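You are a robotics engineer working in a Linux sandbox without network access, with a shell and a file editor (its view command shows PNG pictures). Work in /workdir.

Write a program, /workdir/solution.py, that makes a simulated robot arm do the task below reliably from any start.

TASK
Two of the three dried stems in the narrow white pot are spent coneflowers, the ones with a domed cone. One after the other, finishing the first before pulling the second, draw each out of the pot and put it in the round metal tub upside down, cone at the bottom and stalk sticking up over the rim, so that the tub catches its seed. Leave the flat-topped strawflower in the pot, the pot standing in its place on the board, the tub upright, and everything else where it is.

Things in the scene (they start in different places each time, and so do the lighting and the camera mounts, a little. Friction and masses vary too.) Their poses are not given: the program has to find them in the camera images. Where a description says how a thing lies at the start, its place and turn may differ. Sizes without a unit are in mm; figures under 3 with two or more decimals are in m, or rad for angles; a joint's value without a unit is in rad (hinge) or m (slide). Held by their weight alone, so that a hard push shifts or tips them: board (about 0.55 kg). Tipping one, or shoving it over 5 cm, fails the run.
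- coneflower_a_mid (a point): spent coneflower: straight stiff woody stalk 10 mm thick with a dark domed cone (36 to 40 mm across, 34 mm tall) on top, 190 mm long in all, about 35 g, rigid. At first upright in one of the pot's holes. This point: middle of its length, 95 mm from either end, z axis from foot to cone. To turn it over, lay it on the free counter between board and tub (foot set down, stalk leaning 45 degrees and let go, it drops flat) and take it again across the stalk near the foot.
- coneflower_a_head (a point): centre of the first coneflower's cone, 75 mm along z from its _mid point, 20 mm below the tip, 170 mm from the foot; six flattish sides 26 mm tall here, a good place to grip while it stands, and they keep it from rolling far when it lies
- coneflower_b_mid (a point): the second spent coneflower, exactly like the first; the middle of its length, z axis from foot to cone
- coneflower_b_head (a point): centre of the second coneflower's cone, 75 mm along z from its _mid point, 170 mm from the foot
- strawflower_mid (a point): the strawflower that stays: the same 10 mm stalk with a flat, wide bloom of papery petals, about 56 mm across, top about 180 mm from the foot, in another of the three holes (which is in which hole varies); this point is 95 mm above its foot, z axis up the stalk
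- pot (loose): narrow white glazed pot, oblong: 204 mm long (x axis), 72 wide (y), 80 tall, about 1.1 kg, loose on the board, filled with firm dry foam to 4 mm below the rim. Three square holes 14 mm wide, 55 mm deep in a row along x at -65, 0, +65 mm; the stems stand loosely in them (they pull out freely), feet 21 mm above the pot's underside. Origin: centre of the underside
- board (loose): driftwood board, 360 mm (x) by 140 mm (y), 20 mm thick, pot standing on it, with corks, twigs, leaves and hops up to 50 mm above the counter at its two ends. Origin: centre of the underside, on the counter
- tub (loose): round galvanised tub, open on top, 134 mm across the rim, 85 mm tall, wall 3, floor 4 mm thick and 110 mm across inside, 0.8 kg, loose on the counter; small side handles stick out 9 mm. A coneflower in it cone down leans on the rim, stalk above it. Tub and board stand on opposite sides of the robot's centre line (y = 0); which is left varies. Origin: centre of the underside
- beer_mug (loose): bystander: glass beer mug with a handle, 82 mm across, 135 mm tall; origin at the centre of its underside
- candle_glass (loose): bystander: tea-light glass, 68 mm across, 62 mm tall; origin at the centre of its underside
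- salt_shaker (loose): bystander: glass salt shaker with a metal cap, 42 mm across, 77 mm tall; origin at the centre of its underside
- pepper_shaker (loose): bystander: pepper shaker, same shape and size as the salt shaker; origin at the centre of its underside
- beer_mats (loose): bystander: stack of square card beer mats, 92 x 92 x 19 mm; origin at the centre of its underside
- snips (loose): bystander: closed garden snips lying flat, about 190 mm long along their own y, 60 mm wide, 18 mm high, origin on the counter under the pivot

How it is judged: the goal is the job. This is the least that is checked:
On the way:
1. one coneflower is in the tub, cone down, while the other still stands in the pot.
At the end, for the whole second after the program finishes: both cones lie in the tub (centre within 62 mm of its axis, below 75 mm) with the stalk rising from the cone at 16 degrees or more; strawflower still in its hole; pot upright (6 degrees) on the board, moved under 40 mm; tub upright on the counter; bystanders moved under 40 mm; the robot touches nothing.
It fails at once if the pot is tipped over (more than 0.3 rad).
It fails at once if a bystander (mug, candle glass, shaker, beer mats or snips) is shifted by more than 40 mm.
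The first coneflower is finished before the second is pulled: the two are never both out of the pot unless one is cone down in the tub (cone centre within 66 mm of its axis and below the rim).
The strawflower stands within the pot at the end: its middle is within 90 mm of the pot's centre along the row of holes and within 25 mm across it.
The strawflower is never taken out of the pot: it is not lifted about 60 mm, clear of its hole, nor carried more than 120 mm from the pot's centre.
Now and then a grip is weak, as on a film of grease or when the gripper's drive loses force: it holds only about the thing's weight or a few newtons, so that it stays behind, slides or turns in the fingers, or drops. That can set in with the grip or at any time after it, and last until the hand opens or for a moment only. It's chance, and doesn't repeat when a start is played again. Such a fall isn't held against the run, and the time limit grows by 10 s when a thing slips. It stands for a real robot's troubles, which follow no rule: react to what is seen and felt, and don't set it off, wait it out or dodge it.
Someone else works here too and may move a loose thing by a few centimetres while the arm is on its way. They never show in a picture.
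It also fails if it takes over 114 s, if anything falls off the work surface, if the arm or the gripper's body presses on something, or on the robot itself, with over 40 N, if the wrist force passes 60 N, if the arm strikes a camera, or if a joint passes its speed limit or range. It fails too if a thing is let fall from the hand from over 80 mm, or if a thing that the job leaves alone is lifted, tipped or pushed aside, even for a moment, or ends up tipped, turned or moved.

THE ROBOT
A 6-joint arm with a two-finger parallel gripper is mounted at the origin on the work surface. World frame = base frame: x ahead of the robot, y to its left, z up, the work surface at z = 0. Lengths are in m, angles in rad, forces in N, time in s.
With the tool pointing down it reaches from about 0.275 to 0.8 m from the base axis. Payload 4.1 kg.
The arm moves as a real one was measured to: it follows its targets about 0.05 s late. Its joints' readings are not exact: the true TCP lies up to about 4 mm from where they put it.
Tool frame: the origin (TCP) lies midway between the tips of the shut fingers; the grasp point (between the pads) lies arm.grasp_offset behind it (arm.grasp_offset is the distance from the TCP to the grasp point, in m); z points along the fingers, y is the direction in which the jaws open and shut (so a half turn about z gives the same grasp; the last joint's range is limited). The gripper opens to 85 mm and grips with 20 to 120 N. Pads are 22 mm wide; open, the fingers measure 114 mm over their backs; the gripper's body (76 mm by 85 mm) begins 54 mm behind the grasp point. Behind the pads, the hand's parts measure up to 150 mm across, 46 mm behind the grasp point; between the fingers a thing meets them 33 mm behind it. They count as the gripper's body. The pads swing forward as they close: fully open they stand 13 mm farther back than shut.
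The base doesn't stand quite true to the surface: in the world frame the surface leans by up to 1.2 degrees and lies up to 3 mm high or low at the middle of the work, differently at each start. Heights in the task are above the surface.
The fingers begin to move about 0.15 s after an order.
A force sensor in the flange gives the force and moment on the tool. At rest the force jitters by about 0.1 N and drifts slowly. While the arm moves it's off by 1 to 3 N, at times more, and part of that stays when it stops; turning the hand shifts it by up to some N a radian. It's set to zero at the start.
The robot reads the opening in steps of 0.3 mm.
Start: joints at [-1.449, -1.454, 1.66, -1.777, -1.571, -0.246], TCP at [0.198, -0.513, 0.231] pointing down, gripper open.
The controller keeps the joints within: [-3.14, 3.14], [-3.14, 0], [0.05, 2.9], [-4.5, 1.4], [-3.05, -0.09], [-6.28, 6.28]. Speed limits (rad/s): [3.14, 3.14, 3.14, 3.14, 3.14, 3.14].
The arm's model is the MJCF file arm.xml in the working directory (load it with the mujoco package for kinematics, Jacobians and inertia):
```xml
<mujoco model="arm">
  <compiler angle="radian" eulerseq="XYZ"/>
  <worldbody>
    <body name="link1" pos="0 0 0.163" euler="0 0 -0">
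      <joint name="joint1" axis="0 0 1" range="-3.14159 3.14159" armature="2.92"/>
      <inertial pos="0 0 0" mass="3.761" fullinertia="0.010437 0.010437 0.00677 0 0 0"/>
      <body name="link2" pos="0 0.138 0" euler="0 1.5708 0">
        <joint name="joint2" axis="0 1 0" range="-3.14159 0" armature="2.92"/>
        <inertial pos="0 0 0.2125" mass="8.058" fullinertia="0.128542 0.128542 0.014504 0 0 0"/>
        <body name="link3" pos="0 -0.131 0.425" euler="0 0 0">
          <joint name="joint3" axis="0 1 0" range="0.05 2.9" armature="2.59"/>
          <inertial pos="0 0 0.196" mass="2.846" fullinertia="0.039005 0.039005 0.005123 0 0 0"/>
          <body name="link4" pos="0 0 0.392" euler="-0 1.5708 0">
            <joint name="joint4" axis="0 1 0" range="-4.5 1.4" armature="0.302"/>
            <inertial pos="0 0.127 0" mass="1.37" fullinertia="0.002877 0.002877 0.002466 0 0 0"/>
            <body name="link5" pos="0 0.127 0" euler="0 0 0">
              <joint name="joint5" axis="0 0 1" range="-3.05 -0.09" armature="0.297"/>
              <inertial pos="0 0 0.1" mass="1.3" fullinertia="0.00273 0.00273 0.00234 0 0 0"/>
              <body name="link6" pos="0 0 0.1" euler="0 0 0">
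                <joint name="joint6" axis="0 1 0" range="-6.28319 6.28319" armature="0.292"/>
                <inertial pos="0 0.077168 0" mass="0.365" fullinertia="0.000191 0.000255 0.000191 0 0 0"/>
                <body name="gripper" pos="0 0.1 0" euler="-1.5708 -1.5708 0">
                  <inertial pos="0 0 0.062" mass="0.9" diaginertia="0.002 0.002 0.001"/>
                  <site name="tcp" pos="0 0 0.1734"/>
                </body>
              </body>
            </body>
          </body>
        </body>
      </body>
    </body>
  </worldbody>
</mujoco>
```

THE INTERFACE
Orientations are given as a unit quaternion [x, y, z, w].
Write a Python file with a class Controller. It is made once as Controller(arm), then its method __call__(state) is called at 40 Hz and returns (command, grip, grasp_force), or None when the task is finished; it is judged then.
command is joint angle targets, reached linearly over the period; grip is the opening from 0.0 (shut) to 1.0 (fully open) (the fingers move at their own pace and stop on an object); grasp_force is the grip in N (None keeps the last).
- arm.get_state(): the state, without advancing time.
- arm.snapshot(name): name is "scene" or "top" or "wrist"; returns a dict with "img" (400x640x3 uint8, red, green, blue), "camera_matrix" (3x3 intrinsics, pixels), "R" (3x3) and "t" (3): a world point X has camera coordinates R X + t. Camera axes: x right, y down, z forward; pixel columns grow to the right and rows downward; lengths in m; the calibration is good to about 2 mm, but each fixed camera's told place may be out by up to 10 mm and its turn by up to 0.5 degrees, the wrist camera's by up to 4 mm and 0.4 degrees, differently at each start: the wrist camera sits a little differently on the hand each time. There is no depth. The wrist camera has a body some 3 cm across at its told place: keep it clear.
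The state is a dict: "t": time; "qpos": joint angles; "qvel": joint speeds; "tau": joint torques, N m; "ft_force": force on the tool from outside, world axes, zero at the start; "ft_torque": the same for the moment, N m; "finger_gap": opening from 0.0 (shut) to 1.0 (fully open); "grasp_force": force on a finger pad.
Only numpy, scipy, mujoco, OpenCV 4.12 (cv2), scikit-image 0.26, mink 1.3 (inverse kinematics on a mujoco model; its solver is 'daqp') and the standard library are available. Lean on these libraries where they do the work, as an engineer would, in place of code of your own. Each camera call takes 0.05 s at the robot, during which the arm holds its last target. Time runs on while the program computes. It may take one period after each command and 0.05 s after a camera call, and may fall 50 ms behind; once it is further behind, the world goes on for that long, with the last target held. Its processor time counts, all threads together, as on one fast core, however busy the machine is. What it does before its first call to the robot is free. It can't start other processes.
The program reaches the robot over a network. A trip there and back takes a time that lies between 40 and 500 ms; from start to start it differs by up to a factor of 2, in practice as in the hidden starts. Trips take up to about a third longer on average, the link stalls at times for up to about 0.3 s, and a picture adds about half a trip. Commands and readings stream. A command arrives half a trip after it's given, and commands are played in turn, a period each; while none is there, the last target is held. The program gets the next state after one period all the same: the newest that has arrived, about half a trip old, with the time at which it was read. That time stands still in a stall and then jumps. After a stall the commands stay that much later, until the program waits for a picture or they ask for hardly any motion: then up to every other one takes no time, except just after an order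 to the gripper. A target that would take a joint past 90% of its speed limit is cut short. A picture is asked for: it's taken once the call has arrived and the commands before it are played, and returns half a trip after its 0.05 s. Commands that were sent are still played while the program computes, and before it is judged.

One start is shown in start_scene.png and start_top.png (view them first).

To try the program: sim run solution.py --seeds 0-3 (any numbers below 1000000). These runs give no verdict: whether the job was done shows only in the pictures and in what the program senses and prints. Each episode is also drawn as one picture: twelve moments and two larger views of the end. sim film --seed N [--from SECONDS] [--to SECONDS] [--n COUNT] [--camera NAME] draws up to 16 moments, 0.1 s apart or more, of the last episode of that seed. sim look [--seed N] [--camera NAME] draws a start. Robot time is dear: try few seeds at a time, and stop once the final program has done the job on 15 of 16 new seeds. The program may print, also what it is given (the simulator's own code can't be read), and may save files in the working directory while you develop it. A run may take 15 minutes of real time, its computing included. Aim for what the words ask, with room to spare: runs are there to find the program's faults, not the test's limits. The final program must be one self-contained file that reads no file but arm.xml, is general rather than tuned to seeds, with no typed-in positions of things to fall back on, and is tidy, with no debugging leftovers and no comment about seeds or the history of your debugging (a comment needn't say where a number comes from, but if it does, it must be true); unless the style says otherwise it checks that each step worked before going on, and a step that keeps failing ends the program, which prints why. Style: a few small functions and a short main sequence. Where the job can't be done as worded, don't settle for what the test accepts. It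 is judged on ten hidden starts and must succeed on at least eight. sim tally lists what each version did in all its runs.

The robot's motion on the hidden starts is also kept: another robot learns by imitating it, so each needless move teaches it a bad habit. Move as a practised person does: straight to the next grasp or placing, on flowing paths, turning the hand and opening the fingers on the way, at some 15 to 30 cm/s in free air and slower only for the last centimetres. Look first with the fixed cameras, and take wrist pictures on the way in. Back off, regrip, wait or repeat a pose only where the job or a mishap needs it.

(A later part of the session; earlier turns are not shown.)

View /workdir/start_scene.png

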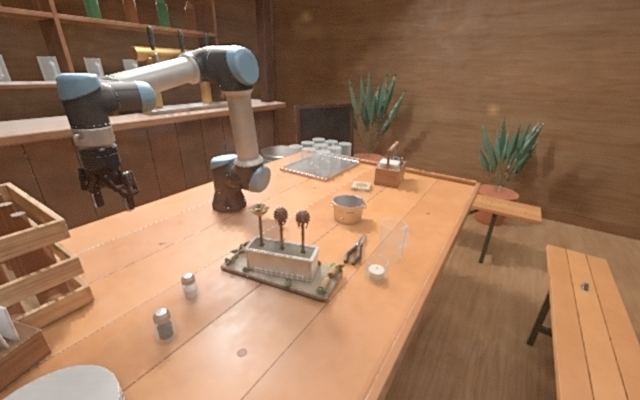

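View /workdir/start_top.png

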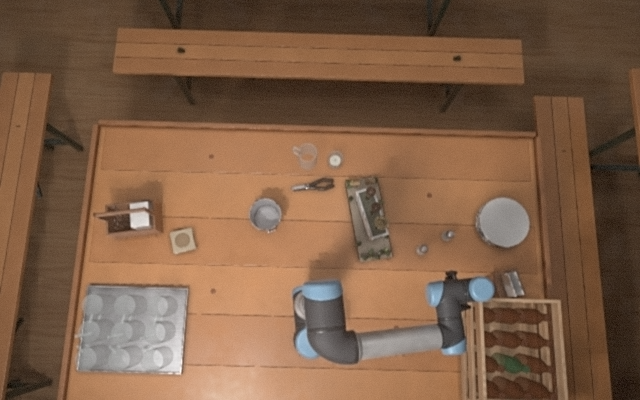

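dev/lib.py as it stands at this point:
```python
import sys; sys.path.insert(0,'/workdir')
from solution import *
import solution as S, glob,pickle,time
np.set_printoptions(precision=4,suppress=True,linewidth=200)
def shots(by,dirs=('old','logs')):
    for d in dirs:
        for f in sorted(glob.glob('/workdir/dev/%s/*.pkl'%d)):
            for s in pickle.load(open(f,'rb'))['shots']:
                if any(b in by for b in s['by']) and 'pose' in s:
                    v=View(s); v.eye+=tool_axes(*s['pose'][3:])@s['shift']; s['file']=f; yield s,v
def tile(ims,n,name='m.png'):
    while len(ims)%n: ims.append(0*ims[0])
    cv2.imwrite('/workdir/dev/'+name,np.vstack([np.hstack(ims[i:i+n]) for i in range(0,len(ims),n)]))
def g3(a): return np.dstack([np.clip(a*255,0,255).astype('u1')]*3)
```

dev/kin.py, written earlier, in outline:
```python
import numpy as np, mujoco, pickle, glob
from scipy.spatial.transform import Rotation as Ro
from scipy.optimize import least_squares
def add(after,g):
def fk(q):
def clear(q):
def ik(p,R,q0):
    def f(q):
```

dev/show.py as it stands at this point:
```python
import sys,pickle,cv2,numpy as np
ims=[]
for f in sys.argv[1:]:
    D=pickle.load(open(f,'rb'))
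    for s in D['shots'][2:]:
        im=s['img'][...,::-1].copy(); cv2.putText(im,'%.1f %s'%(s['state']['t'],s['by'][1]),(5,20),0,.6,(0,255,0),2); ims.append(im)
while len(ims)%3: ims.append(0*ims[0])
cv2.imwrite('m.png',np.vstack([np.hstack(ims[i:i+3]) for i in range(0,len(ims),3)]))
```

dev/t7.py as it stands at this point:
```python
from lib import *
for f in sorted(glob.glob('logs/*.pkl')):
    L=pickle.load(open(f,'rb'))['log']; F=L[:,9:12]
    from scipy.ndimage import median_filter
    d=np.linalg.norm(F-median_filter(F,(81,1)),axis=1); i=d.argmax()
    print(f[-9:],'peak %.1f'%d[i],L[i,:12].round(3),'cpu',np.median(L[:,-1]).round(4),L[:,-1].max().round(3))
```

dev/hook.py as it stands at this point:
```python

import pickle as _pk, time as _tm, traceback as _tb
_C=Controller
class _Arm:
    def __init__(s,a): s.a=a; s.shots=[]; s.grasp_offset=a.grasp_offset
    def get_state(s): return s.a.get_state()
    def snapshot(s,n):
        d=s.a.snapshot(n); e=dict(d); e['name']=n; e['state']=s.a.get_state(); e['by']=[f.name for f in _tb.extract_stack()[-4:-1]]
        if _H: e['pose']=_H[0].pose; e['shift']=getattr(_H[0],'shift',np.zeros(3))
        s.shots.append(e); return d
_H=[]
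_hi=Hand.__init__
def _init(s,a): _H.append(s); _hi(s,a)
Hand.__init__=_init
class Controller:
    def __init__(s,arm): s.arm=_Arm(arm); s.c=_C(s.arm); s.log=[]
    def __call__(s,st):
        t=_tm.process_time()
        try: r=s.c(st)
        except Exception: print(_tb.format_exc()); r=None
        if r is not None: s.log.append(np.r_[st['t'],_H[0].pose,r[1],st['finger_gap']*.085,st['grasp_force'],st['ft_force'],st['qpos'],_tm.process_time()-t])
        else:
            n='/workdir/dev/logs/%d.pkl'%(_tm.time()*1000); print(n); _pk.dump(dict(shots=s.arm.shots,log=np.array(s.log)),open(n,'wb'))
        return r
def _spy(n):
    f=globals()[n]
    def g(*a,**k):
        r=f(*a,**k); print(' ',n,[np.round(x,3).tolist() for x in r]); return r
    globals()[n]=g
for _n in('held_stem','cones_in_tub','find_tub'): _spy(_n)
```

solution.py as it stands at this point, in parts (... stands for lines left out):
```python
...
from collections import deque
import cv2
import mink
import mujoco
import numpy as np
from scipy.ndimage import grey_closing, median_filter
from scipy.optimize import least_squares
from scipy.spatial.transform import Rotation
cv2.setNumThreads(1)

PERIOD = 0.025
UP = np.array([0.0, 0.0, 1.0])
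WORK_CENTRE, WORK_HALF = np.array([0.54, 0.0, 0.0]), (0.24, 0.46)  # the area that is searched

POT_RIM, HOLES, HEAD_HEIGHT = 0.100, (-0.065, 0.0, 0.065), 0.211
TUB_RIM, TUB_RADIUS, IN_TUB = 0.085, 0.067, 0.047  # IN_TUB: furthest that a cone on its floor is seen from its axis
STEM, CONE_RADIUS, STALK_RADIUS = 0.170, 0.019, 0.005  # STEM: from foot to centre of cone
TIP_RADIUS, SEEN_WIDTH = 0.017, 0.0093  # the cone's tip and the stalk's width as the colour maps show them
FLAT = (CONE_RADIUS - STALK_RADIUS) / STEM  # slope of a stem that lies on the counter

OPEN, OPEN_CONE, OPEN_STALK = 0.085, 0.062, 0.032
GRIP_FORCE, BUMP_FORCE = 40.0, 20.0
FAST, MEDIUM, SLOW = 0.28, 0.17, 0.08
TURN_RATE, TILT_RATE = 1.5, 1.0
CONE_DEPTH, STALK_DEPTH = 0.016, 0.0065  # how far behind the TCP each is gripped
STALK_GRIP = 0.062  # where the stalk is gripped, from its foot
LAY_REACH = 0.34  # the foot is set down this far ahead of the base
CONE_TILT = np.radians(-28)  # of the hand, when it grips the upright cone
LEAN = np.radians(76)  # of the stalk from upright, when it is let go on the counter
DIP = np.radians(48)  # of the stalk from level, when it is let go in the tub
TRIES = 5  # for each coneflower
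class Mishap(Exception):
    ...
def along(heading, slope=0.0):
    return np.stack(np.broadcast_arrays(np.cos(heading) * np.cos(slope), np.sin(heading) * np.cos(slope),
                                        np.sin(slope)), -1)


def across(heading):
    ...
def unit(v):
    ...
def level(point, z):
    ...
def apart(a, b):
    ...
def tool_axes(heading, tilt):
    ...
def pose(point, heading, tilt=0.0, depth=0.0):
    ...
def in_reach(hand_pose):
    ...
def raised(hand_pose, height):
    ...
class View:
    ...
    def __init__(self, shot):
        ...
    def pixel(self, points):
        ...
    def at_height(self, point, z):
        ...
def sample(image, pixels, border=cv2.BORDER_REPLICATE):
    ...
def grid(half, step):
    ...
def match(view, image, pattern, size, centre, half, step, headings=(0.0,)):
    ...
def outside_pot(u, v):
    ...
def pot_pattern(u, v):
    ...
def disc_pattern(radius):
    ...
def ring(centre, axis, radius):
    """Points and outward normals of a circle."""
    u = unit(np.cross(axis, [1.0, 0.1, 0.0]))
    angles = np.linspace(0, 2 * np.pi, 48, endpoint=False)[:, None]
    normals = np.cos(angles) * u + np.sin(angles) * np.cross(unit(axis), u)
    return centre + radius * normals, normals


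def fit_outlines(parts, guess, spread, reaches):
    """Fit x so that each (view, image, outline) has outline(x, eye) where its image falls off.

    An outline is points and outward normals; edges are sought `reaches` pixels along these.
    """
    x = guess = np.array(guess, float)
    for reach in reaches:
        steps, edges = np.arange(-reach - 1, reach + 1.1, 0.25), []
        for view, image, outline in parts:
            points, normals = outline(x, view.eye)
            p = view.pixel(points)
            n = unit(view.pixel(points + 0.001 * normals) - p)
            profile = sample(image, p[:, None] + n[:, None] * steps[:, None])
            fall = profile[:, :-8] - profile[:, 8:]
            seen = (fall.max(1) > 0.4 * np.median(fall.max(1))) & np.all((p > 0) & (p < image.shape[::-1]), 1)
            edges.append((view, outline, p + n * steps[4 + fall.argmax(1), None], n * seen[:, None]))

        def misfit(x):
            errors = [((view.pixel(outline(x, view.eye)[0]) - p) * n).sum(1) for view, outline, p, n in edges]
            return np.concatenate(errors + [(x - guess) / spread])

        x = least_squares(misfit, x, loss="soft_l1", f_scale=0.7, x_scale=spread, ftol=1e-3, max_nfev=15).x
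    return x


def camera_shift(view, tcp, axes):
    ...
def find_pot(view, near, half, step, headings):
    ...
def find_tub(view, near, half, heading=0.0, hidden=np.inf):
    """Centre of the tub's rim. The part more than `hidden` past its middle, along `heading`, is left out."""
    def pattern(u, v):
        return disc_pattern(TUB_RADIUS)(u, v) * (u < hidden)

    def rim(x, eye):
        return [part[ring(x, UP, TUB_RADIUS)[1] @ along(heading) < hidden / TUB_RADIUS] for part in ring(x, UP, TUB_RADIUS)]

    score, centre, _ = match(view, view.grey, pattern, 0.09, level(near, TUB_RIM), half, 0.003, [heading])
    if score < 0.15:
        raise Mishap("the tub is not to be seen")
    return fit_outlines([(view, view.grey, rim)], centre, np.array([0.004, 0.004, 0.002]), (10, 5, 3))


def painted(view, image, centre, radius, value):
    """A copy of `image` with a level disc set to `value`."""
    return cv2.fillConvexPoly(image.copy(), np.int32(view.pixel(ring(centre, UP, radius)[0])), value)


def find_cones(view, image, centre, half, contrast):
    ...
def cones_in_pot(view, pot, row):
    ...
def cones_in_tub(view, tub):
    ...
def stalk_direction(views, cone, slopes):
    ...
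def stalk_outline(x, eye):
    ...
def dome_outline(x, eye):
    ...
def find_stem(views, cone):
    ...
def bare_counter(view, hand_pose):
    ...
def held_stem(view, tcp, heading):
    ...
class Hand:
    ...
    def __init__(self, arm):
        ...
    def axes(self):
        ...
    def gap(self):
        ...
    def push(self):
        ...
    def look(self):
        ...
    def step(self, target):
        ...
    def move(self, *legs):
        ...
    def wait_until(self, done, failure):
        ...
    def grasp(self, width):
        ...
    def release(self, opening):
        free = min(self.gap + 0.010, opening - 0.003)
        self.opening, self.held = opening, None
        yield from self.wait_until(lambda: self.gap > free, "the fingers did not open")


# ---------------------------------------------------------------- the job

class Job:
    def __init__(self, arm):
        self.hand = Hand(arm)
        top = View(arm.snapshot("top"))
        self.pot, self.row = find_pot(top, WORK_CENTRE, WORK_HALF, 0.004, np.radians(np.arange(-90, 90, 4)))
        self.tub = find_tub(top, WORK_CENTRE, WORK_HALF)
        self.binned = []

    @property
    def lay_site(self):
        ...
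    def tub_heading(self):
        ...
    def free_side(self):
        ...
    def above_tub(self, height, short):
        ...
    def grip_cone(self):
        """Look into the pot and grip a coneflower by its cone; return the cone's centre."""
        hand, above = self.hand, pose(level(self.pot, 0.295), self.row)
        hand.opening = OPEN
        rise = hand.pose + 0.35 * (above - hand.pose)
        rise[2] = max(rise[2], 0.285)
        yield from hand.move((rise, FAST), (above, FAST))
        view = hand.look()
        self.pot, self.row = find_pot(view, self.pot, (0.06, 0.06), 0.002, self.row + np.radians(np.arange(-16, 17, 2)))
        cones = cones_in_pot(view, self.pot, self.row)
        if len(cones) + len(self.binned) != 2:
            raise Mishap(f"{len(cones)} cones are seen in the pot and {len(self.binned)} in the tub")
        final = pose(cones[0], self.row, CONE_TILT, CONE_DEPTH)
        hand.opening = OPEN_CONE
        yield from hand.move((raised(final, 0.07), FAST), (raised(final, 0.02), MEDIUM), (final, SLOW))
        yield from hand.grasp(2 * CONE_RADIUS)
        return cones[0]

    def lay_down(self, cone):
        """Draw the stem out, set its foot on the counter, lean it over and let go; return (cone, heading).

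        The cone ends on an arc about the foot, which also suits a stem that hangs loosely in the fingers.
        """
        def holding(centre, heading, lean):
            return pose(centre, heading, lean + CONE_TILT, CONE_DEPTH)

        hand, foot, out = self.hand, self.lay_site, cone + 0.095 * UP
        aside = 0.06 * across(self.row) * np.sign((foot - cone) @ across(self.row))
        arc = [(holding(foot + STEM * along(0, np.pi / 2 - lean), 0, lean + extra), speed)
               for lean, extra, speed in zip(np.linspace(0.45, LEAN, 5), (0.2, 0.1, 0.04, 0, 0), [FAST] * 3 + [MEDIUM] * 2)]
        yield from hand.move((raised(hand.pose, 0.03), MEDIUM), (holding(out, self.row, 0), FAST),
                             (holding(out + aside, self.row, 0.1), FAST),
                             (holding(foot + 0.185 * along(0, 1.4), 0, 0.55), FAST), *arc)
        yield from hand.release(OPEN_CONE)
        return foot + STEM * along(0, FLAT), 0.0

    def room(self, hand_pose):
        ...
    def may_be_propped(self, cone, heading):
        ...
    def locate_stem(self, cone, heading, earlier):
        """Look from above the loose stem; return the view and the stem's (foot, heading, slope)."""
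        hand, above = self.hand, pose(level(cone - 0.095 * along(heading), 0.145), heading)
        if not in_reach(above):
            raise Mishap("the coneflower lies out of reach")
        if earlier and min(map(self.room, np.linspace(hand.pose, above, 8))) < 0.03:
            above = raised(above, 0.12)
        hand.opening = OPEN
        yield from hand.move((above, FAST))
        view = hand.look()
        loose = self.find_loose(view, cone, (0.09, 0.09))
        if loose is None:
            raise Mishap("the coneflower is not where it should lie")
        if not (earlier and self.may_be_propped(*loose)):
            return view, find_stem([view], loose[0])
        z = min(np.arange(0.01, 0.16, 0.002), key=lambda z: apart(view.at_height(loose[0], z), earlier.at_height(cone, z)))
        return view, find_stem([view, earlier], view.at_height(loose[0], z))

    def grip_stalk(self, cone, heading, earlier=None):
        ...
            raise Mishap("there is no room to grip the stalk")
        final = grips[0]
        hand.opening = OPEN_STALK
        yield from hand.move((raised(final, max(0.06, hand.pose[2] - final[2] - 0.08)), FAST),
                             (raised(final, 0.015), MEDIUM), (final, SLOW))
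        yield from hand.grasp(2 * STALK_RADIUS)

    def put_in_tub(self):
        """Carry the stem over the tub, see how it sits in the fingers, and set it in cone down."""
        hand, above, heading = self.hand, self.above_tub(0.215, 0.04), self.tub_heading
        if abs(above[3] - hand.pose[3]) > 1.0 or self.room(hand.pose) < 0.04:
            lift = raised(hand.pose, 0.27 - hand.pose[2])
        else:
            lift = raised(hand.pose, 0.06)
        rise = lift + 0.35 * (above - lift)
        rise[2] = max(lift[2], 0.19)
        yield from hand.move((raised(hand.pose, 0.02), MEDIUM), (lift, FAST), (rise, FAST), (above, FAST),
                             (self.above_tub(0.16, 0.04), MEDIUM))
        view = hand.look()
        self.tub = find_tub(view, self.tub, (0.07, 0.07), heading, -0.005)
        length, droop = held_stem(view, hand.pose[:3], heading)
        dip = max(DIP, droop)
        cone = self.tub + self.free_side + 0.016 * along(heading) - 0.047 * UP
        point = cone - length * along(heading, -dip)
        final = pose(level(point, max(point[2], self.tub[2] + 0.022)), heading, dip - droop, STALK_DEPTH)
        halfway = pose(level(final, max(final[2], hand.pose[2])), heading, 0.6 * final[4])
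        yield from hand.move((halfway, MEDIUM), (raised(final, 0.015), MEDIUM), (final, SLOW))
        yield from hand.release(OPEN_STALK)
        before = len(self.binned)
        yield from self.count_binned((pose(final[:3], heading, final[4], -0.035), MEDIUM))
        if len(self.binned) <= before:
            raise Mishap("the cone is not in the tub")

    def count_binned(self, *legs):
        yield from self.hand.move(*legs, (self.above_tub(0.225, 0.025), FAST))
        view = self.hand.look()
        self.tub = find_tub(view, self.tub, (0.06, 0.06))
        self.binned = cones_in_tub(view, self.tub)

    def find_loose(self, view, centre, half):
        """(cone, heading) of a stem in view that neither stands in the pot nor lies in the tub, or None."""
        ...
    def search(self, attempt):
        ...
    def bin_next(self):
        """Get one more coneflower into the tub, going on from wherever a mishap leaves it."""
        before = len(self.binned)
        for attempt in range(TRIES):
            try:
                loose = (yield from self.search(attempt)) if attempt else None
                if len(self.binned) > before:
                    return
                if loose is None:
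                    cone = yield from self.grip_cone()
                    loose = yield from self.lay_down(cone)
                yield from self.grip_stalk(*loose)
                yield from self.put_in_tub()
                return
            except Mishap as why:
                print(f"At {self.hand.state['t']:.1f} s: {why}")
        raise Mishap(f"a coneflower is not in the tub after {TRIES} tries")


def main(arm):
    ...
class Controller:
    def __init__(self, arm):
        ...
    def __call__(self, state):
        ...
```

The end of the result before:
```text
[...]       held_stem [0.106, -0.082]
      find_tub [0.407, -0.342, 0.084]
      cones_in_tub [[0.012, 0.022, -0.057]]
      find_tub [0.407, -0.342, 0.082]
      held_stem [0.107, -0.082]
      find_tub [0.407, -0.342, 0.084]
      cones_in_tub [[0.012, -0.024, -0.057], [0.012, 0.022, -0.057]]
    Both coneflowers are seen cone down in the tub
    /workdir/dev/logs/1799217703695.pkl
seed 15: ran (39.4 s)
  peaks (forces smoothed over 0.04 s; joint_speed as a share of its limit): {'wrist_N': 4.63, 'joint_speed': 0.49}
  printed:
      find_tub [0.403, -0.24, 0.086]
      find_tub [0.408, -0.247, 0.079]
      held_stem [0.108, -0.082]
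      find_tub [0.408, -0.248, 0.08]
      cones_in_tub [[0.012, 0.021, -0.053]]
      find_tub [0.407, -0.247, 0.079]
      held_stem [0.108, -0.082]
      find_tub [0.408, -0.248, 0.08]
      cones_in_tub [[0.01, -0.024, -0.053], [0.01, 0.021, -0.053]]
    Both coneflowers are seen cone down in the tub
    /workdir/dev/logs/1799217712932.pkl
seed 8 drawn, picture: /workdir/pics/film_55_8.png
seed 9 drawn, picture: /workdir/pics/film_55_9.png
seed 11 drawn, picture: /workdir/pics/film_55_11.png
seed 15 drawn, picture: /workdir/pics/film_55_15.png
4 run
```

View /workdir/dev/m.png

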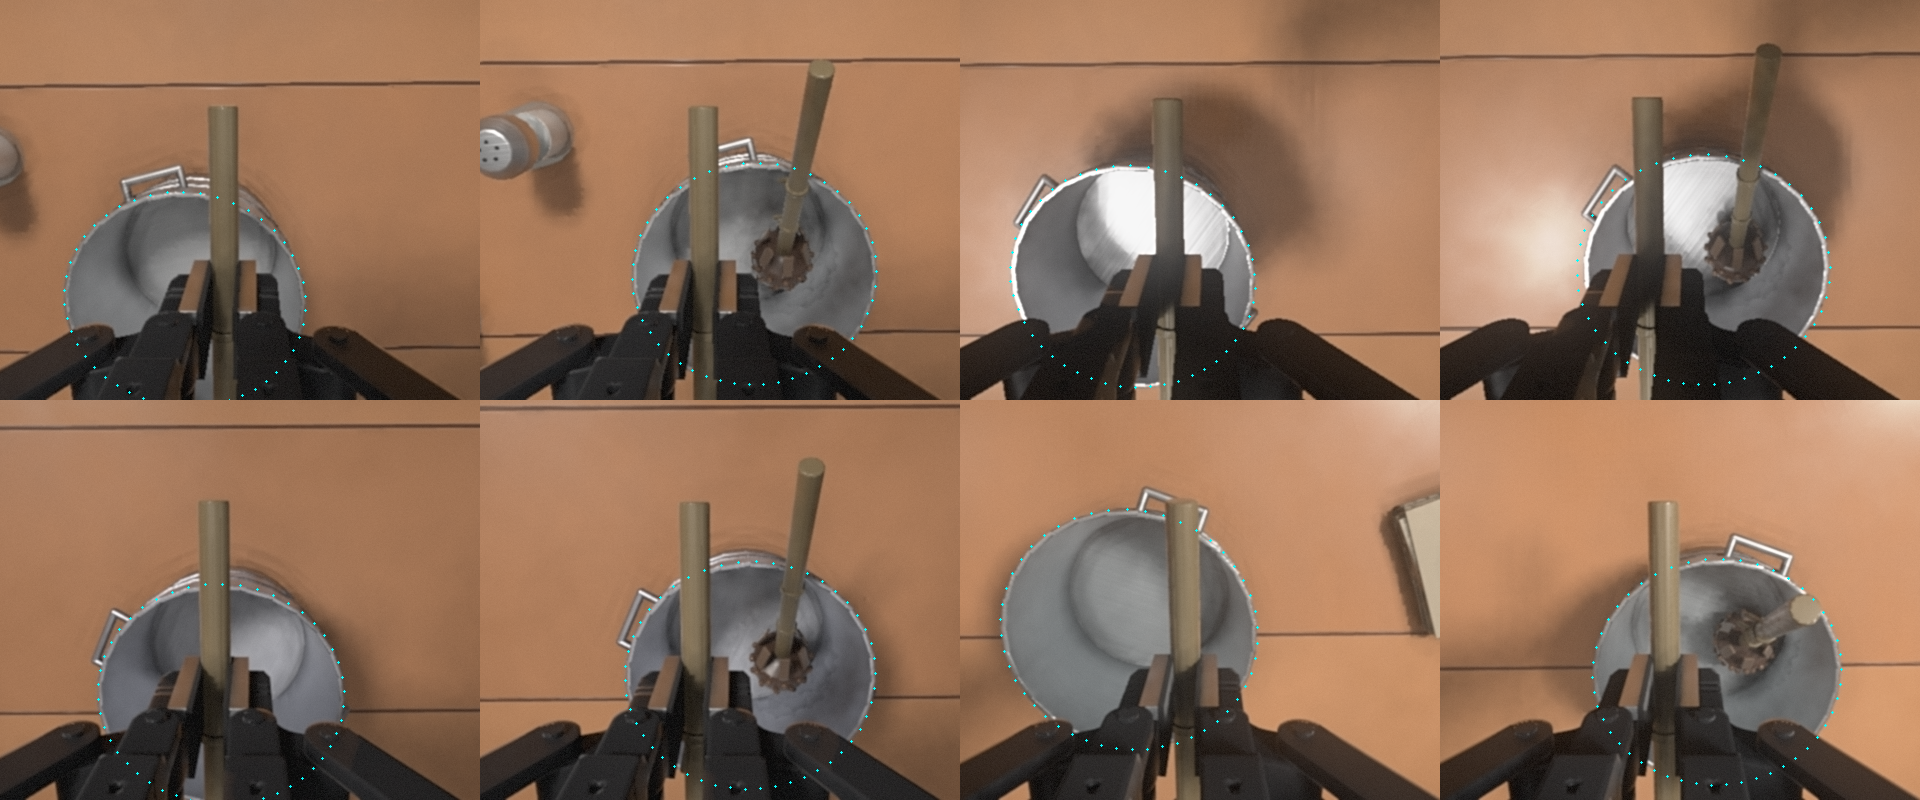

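```bash
cd /workdir; python - <<'E'
s=open('solution.py').read()
def rep(a,b):
    global s
    assert s.count(a)==1,a
    s=s.replace(a,b)
rep('''        return [part[ring(x, UP, TUB_RADIUS)[1] @ along(heading) < hidden / TUB_RADIUS] for part in ring(x, UP, TUB_RADIUS)]''',
'''        points, normals = ring(x, TUB_RADIUS)
        shown = TUB_RADIUS * normals @ along(heading) < hidden
        return points[shown], normals[shown]''')
a=s.index("def ring("); b=s.index("def fit_outlines(")
s=s[:a]+'''def ring(centre, radius):
    """Points and outward normals of a level circle."""
    normals = along(np.linspace(0, 2 * np.pi, 48, endpoint=False))
    return centre + radius * normals, normals


'''+s[b:]
rep("ring(centre, UP, radius)[0]","ring(centre, radius)[0]")
rep("np.array([0.004, 0.004, 0.002]), (10, 5, 3)","np.array([0.004, 0.004, 0.001]), (10, 5, 3)")
rep('''TUB_RIM, TUB_RADIUS, IN_TUB = 0.085, 0.067, 0.047  # IN_TUB: furthest that a cone on its floor is seen from its axis''',
'''TUB_RIM, TUB_RADIUS = 0.085, 0.067
IN_TUB = 0.047  # a cone on the tub's floor is seen within this of its axis''')
rep('''    return np.stack(np.broadcast_arrays(np.cos(heading) * np.cos(slope), np.sin(heading) * np.cos(slope),
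                                        np.sin(slope)), -1)''','''    """Unit vector(s) of this heading and upward slope."""
    parts = np.cos(heading) * np.cos(slope), np.sin(heading) * np.cos(slope), np.sin(slope)
    return np.stack(np.broadcast_arrays(*parts), -1)''')
rep('''        arc = [(holding(foot + STEM * along(0, np.pi / 2 - lean), 0, lean + extra), speed)
               for lean, extra, speed in zip(np.linspace(0.45, LEAN, 5), (0.2, 0.1, 0.04, 0, 0), [FAST] * 3 + [MEDIUM] * 2)]
''','''        swings, leans = np.linspace(0.45, LEAN, 5), np.linspace(0.45, LEAN, 5) + (0.2, 0.1, 0.04, 0, 0)
        arc = [(holding(foot + STEM * along(0, np.pi / 2 - swing), 0, lean), FAST if swing < 1 else MEDIUM)
               for swing, lean in zip(swings, leans)]
''')
rep('''        z = min(np.arange(0.01, 0.16, 0.002), key=lambda z: apart(view.at_height(loose[0], z), earlier.at_height(cone, z)))
''','''        z = min(np.arange(0.01, 0.16, 0.002),
                key=lambda z: apart(view.at_height(loose[0], z), earlier.at_height(cone, z)))
''')
rep('''        self.pot, self.row = find_pot(view, self.pot, (0.06, 0.06), 0.002, self.row + np.radians(np.arange(-16, 17, 2)))
''','''        headings = self.row + np.radians(np.arange(-16, 17, 2))
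        self.pot, self.row = find_pot(view, self.pot, (0.06, 0.06), 0.002, headings)
''')
rep('''    def put_in_tub(self):
        """Carry the stem over the tub, see how it sits in the fingers, and set it in cone down."""
''','''    def carry_to_tub(self):
        """Lift the stem and bring it close over the tub; lift it high if it could sweep the pot."""
''')
rep("hand, above, heading = self.hand, self.above_tub(0.215, 0.04), self.tub_heading","hand, above = self.hand, self.above_tub(0.215, 0.04)")
rep('''(self.above_tub(0.16, 0.04), MEDIUM))
        view = hand.look()
''','''(self.above_tub(0.16, 0.04), MEDIUM))

    def put_in_tub(self):
        """See where the tub is and how the stem sits in the fingers, and set it in cone down."""
        hand, heading = self.hand, self.hand.pose[3]
        view = hand.look()
''')
rep('''                yield from self.put_in_tub()
''','''                yield from self.carry_to_tub()
                yield from self.put_in_tub()
''')
rep('''    def count_binned(self, *legs):
''','''    def count_binned(self, *legs):
        """Rise over the tub, by way of `legs`, and note the cones that lie in it."""
''')
rep('''        self.binned = []
''','''        self.binned = []  # places of the cones in the tub
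''')
rep('''class Job:
''','''class Job:
    """The steps of the job, and what is known of the scene."""

''')
open('solution.py','w').write(s)
E
awk 'length>120{print FILENAME":"FNR": "length}' solution.py; cd dev; python -c "
from lib import *
import kin
L=pickle.load(open(sorted(glob.glob('logs/*.pkl'))[0],'rb'))['log']
P=np.array([kin.fk(q)[0] for q in L[:,12:18]]); t,i=np.unique(L[:,0],return_index=True); P=P[i]
T=np.arange(t[0],t[-1],.1); P=np.array([np.interp(T,t,c) for c in P.T]).T; v=np.linalg.norm(np.diff(P,axis=0),axis=1)*10
im=np.full((420,1600,3),255,'u1')
for y,c in((v,(0,0,200)),(P[1:,2],(200,0,0))): cv2.polylines(im,[np.int32(np.c_[T[1:]*42,400-y*1000])],0,c,2)
for k in range(4): cv2.line(im,(0,400-100*k),(1600,400-100*k),(180,180,180))
cv2.imwrite('m.png',im)"; cd ..; sim film --seed 11 --from 3 --to 20 --n 16 --camera scene
```

View /workdir/dev/m.png

```text
picture: /workdir/pics/part_1_11.png
```

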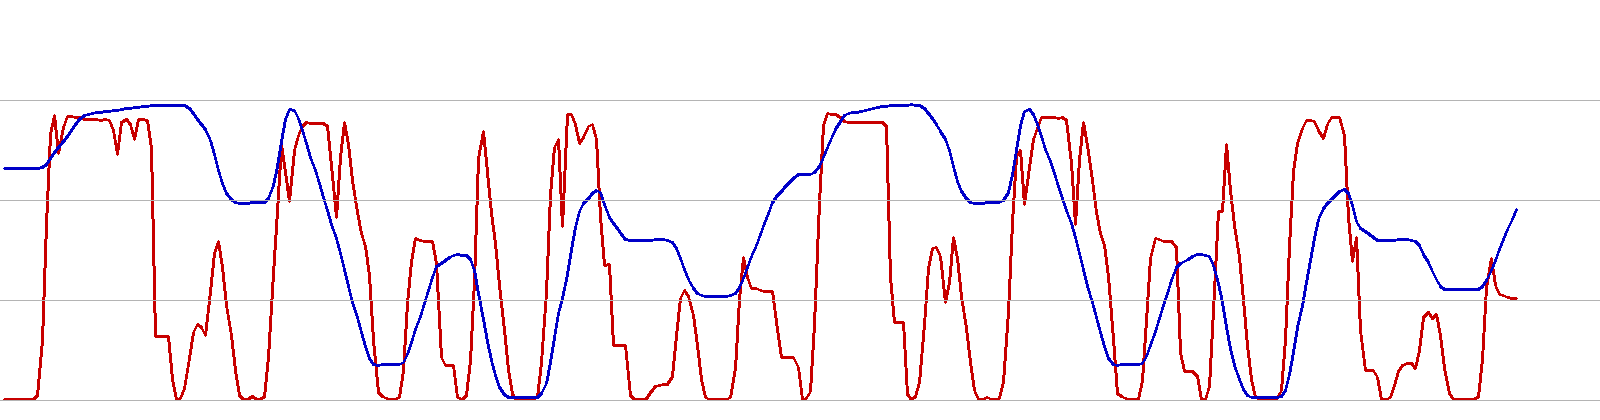

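```bash
cd /workdir; sed -i 's/TURN_RATE, TILT_RATE = 1.5, 1.0/TURN_RATE, TILT_RATE = 1.5, 1.2/' solution.py; sim run solution.py --seeds 100-107
```

```text
seed 100: ran (34.9 s)
  peaks (forces smoothed over 0.04 s; joint_speed as a share of its limit): {'wrist_N': 4.64, 'joint_speed': 0.59}
  printed:
    Both coneflowers are seen cone down in the tub
seed 101: ran (36.93 s)
  peaks (forces smoothed over 0.04 s; joint_speed as a share of its limit): {'wrist_N': 5.14, 'joint_speed': 0.56}
  printed:
    Both coneflowers are seen cone down in the tub
seed 102: ran (37.12 s)
  peaks (forces smoothed over 0.04 s; joint_speed as a share of its limit): {'wrist_N': 4.72, 'joint_speed': 0.57}; upsets: ['tub was moved 26 mm at 14.6 s']
  printed:
    Both coneflowers are seen cone down in the tub
seed 103: ran (37.73 s)
  peaks (forces smoothed over 0.04 s; joint_speed as a share of its limit): {'wrist_N': 4.46, 'joint_speed': 0.55}; upsets: ['tub was moved 18 mm at 13.5 s']
  printed:
    Both coneflowers are seen cone down in the tub
seed 104: ran (43.9 s)
  peaks (forces smoothed over 0.04 s; joint_speed as a share of its limit): {'wrist_N': 6.36, 'joint_speed': 0.57}
  printed:
    At 7.5 s: the coneflower slipped from the fingers
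    Both coneflowers are seen cone down in the tub
seed 105: stopped at 39.13 s: the force at the wrist passed 60 N (39.13 s)
  peaks (forces smoothed over 0.04 s; joint_speed as a share of its limit): {'wrist_N': 83.35, 'joint_speed': 0.55}; upsets: ['tub was moved 29 mm at 21.3 s']
  printed:
    At 4.6 s: 0 cones are seen in the pot and 0 in the tub
    At 7.3 s: 0 cones are seen in the pot and 0 in the tub
    At 35.8 s: the stem's outline does not fit
seed 106: ran (38.42 s)
  peaks (forces smoothed over 0.04 s; joint_speed as a share of its limit): {'wrist_N': 6.33, 'joint_speed': 0.56}
  printed:
    Both coneflowers are seen cone down in the tub
seed 107: ran (36.48 s)
  peaks (forces smoothed over 0.04 s; joint_speed as a share of its limit): {'wrist_N': 4.19, 'joint_speed': 0.57}
  printed:
    Both coneflowers are seen cone down in the tub
seed 100 drawn, picture: /workdir/pics/film_63_100.png
seed 101 drawn, picture: /workdir/pics/film_63_101.png
seed 102 drawn, picture: /workdir/pics/film_63_102.png
seed 103 drawn, picture: /workdir/pics/film_63_103.png
seed 104 drawn, picture: /workdir/pics/film_63_104.png
seed 105 drawn, picture: /workdir/pics/film_63_105.png
seed 106 drawn, picture: /workdir/pics/film_63_106.png
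seed 107 drawn, picture: /workdir/pics/film_63_107.png
8 run
```

```bash
cd /workdir; mv dev/logs/* dev/old; python - <<'E'
s=open('dev/hook.py').read()
s=s.replace("s.shots.append(e); return d","s.shots.append(e); _pk.dump(dict(shots=s.shots,log=np.zeros((1,19))),open(_F,'wb')) if SAVE else 0; return d")
s=s.replace("_C=Controller","_C=Controller; SAVE=False; _F='/workdir/dev/logs/%d.pkl'%(_tm.time()*1e3)").replace("n='/workdir/dev/logs/%d.pkl'%(_tm.time()*1000)","n=_F").replace("'find_tub')","'find_stem','find_pot')")
open('dev/hook.py','w').write(s)
E
(cat solution.py dev/hook.py; echo SAVE=True) > dev/run.py; sim run dev/run.py --seeds 105; cd dev; python show.py logs/*; python -c "
import cv2; a=cv2.imread('m.png'); cv2.imwrite('m.png',cv2.resize(a,None,fx=.85,fy=.85))"
```

View /workdir/dev/m.png

```text
seed 105: ran (45.3 s, 0.1 s of it while the program computed)
  peaks (forces smoothed over 0.04 s; joint_speed as a share of its limit): {'wrist_N': 4.35, 'joint_speed': 0.55}; upsets: ['tub was moved 29 mm at 21.3 s']
  printed:
      find_pot [[0.452, 0.416, 0.1], -0.105]
      find_pot [[0.512, 0.466, 0.1], 0.0]
    At 4.7 s: 0 cones are seen in the pot and 0 in the tub
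      find_pot [[0.462, 0.462, 0.1], -0.07]
    At 7.4 s: 0 cones are seen in the pot and 0 in the tub
      find_pot [[0.432, 0.402, 0.1], -0.07]
      find_stem [[0.342, 0.021, 0.011], 0.061, 0.082]
      held_stem [0.109, -0.082]
      cones_in_tub [[0.007, 0.023, -0.061]]
      find_pot [[0.444, 0.4, 0.1], -0.07]
      find_stem [[0.342, 0.013, 0.01], -0.056, 0.082]
      held_stem [0.108, -0.082]
      cones_in_tub [[0.005, 0.025, -0.06], [0.019, -0.018, -0.06]]
    Both coneflowers are seen cone down in the tub
    /workdir/dev/logs/1799218041711.pkl
seed 105 drawn, picture: /workdir/pics/film_64_105.png
1 run
```

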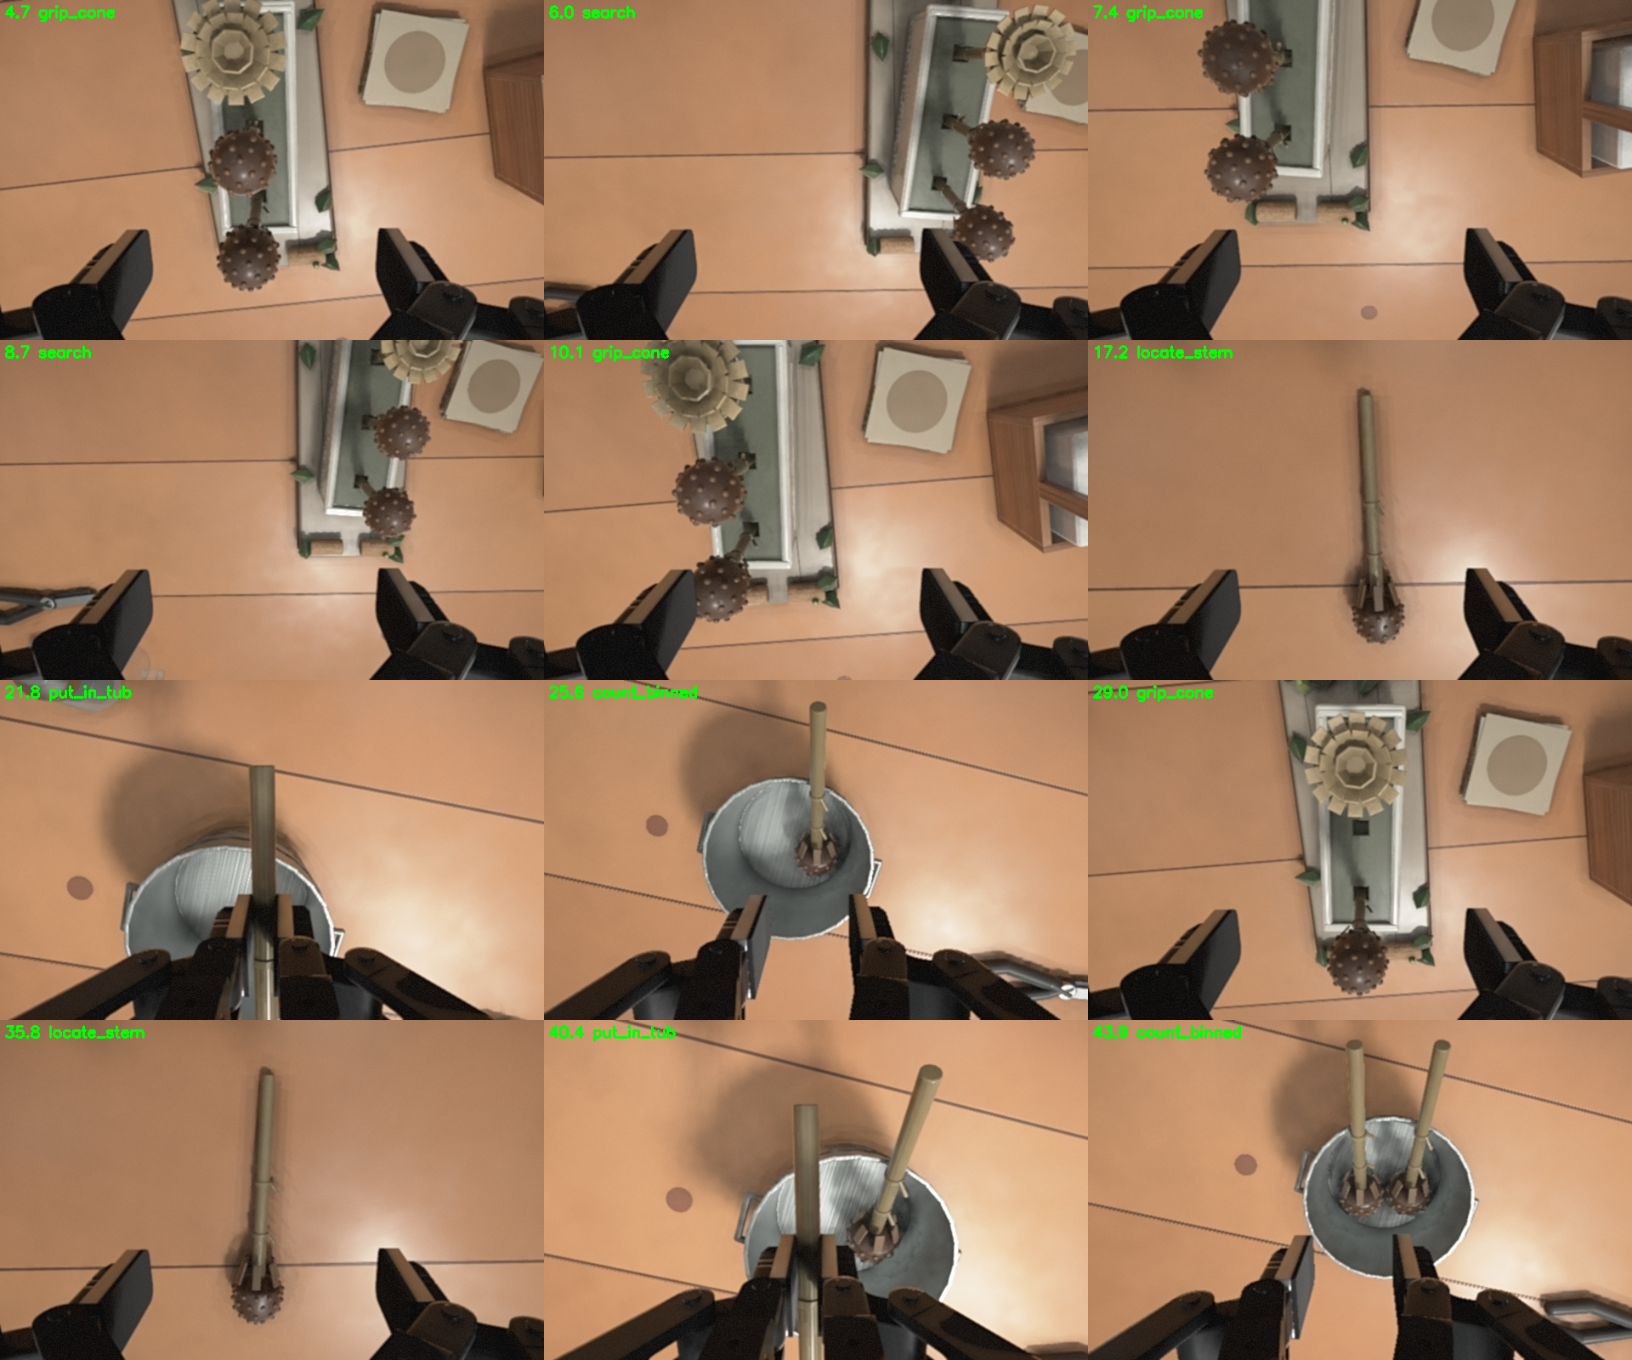

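```bash
cd /workdir/dev; cat > t18.py <<'E'
from lib import *
rng=np.random.default_rng(0); E=[]; tot=0; bad=0; rej=0
for s,v in shots(('grip_stalk','locate_stem','pick_up','_pick')):
    C=find_cones(v,v.cone,level(s['pose'][:3]+.095*along(s['pose'][3]),.019),(.09,.09),.3)
    if not C: continue
    c=max(C,key=lambda c:stalk_direction([v],c,[FLAT])[0])
    if stalk_direction([v],c,[FLAT])[0]<.5: continue
    Z=[]
    for k,d in enumerate([0,-.018,-.012,-.006,.006,.012]):
        try: Z.append(find_stem([v],c+d*along(s['pose'][3])+(k>0)*rng.normal(0,.003)*across(s['pose'][3]))[0][2])
        except Mishap: Z.append(np.nan)
    f=find_stem([v],c) if Z[0]==Z[0] else None
    Z=np.array(Z)*1e3; dev=Z-np.nanmedian(Z); tot+=len(Z); bad+=(abs(dev)>1.2).sum(); rej+=np.isnan(Z).sum()
    off=(c-f[0]-STEM*along(*f[1:]))@along(f[1]) if f else 0
    if np.isnan(Z).any() or (abs(dev)>1.2).any() or abs(off)>.006: print(s['file'][-9:],Z.round(1),round(off*1e3))
    if 'touch' in s:
        w=pickle.load(open(s['file'],'rb'))['shots'][0]; p=w['pose']; sh=camera_shift(View(w),p[:3],tool_axes(*p[3:]))
        E.append(Z[0]-5-s['touch']*1e3-(sh-s['shift'])[2]*1e3)
print(tot,'bad',bad,'rejected',rej,'touch',np.round(E,1))
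E
python t18.py
```

```text
44656.pkl [8.4 1.  8.3 8.5 7.4 nan] 6
84490.pkl [ 5.7 -5.2  5.7  5.7  5.7  3.8] 3
84490.pkl [6.8 nan 6.9 6.7 6.7 5.9] 4
58816.pkl [2.2 nan 2.3 2.3 2.2 2.1] 1
58974.pkl [4.9 nan nan 4.9 4.8 nan] 1
59573.pkl [6.1 nan 6.  6.  nan nan] 4
60749.pkl [9.9 9.8 9.8 9.9 9.8 nan] 5
80990.pkl [ 8.1  nan 22.   8.   8.   nan] 5
13906.pkl [ 8.  23.4  8.1  8.   8.   7.1] 6
13906.pkl [7.3 7.2 7.3 7.3 nan nan] 5
36008.pkl [ 4.2  nan  4.6  4.4  4.4 -1.3] 4
36008.pkl [ 4.4 -2.8  4.3  4.4  4.1  2.1] 4
36008.pkl [4.3 nan nan 4.2 nan nan] 3
36008.pkl [ 3.5  nan  nan  3.6  nan 10.8] 3
36008.pkl [3.5 nan 3.6 3.4 2.3 nan] 2
36008.pkl [4.2 9.4 4.1 4.2 nan nan] 2
41604.pkl [ 8.   nan  8.2  8.   8.1 16.1] 6
41604.pkl [ 8.1 24.4  8.1  8.1  8.2  8. ] 6
42821.pkl [5.6 5.5 5.6 5.5 5.6 7.1] 4
42821.pkl [ 5.  -5.1 19.3  4.7  8.2  2.9] 3
42821.pkl [ 5.1  nan  5.1  5.   5.  11. ] 3
85699.pkl [ 4.2  0.1  4.3  4.3  4.4 -4.1] 4
85958.pkl [ 8.  25.3  8.   8.   8.8 12.4] 6
89142.pkl [2.3 nan 2.4 2.4 2.4 nan] 2
91893.pkl [ 6.1 29.1  6.2  6.2 10.4  6.2] 3
17291.pkl [4.4 nan 4.4 4.4 4.5 2.1] 3
20674.pkl [ 6.2 28.7 17.7  6.2  6.2  6.2] 4
75205.pkl [ 7.4 11.9  7.4  7.2  nan  6.5] 5
79132.pkl [ 8.  15.   8.1  8.  -0.1  0.8] 4
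88281.pkl [ 3.4  nan  3.   3.3  3.1 10. ] 3
88281.pkl [4.4 nan nan 4.3 3.8 3.6] 3
93179.pkl [ 7.2  7.   7.1  7.1 10.4  nan] 6
93179.pkl [ 7.9 18.1  7.8  7.9  7.9  nan] 5
25662.pkl [10.1  7.6 10.1 10.1 10.1 -6.1] 8
37222.pkl [ 6.9  nan  7.   7.   nan -5.6] 4
50032.pkl [9.  nan 9.  9.  9.2 9.2] 6
50032.pkl [ 6.4  nan 27.9  6.5 10.6  3.9] 4
50032.pkl [ 6.6  nan  6.6  6.7  6.6 10.8] 5
59264.pkl [6.4 6.  6.4 6.3 6.2 8.2] 4
59264.pkl [ 1.8 15.8  1.9  1.8  1.8  7.5] 2
59264.pkl [1.6 nan 1.7 1.7 1.6 2.2] 0
21487.pkl [ 6.5  6.3  6.4  6.4  2.6 -6. ] 5
03695.pkl [ 3.5  nan 12.6  3.5  3.4 -0.5] 1
03695.pkl [ 4.  10.1  3.7  3.8  3.8  8. ] 3
12932.pkl [6.2 7.3 6.2 6.2 6.2 nan] 6
12932.pkl [ 5.9 15.9  5.8  6.1  nan  nan] 4
16483.pkl [3.9 nan 3.7 3.9 nan 4.4] 3
16483.pkl [5.8 nan 5.9 5.9 5.  nan] 3
22986.pkl [ 6.7 26.9 25.3  6.7  nan 11.1] 5
22986.pkl [6.3 nan 6.3 6.3 6.1 nan] 4
41711.pkl [11.   nan 10.9 10.9  nan 10.9] 8
41711.pkl [10.3  nan 10.4 10.4  nan  nan] 9
318 bad 55 rejected 59 touch [ 2.6  0.7  2.7  0.7 -0.9 -0.4  0.4 -0.5  1.4 -0.3]
```

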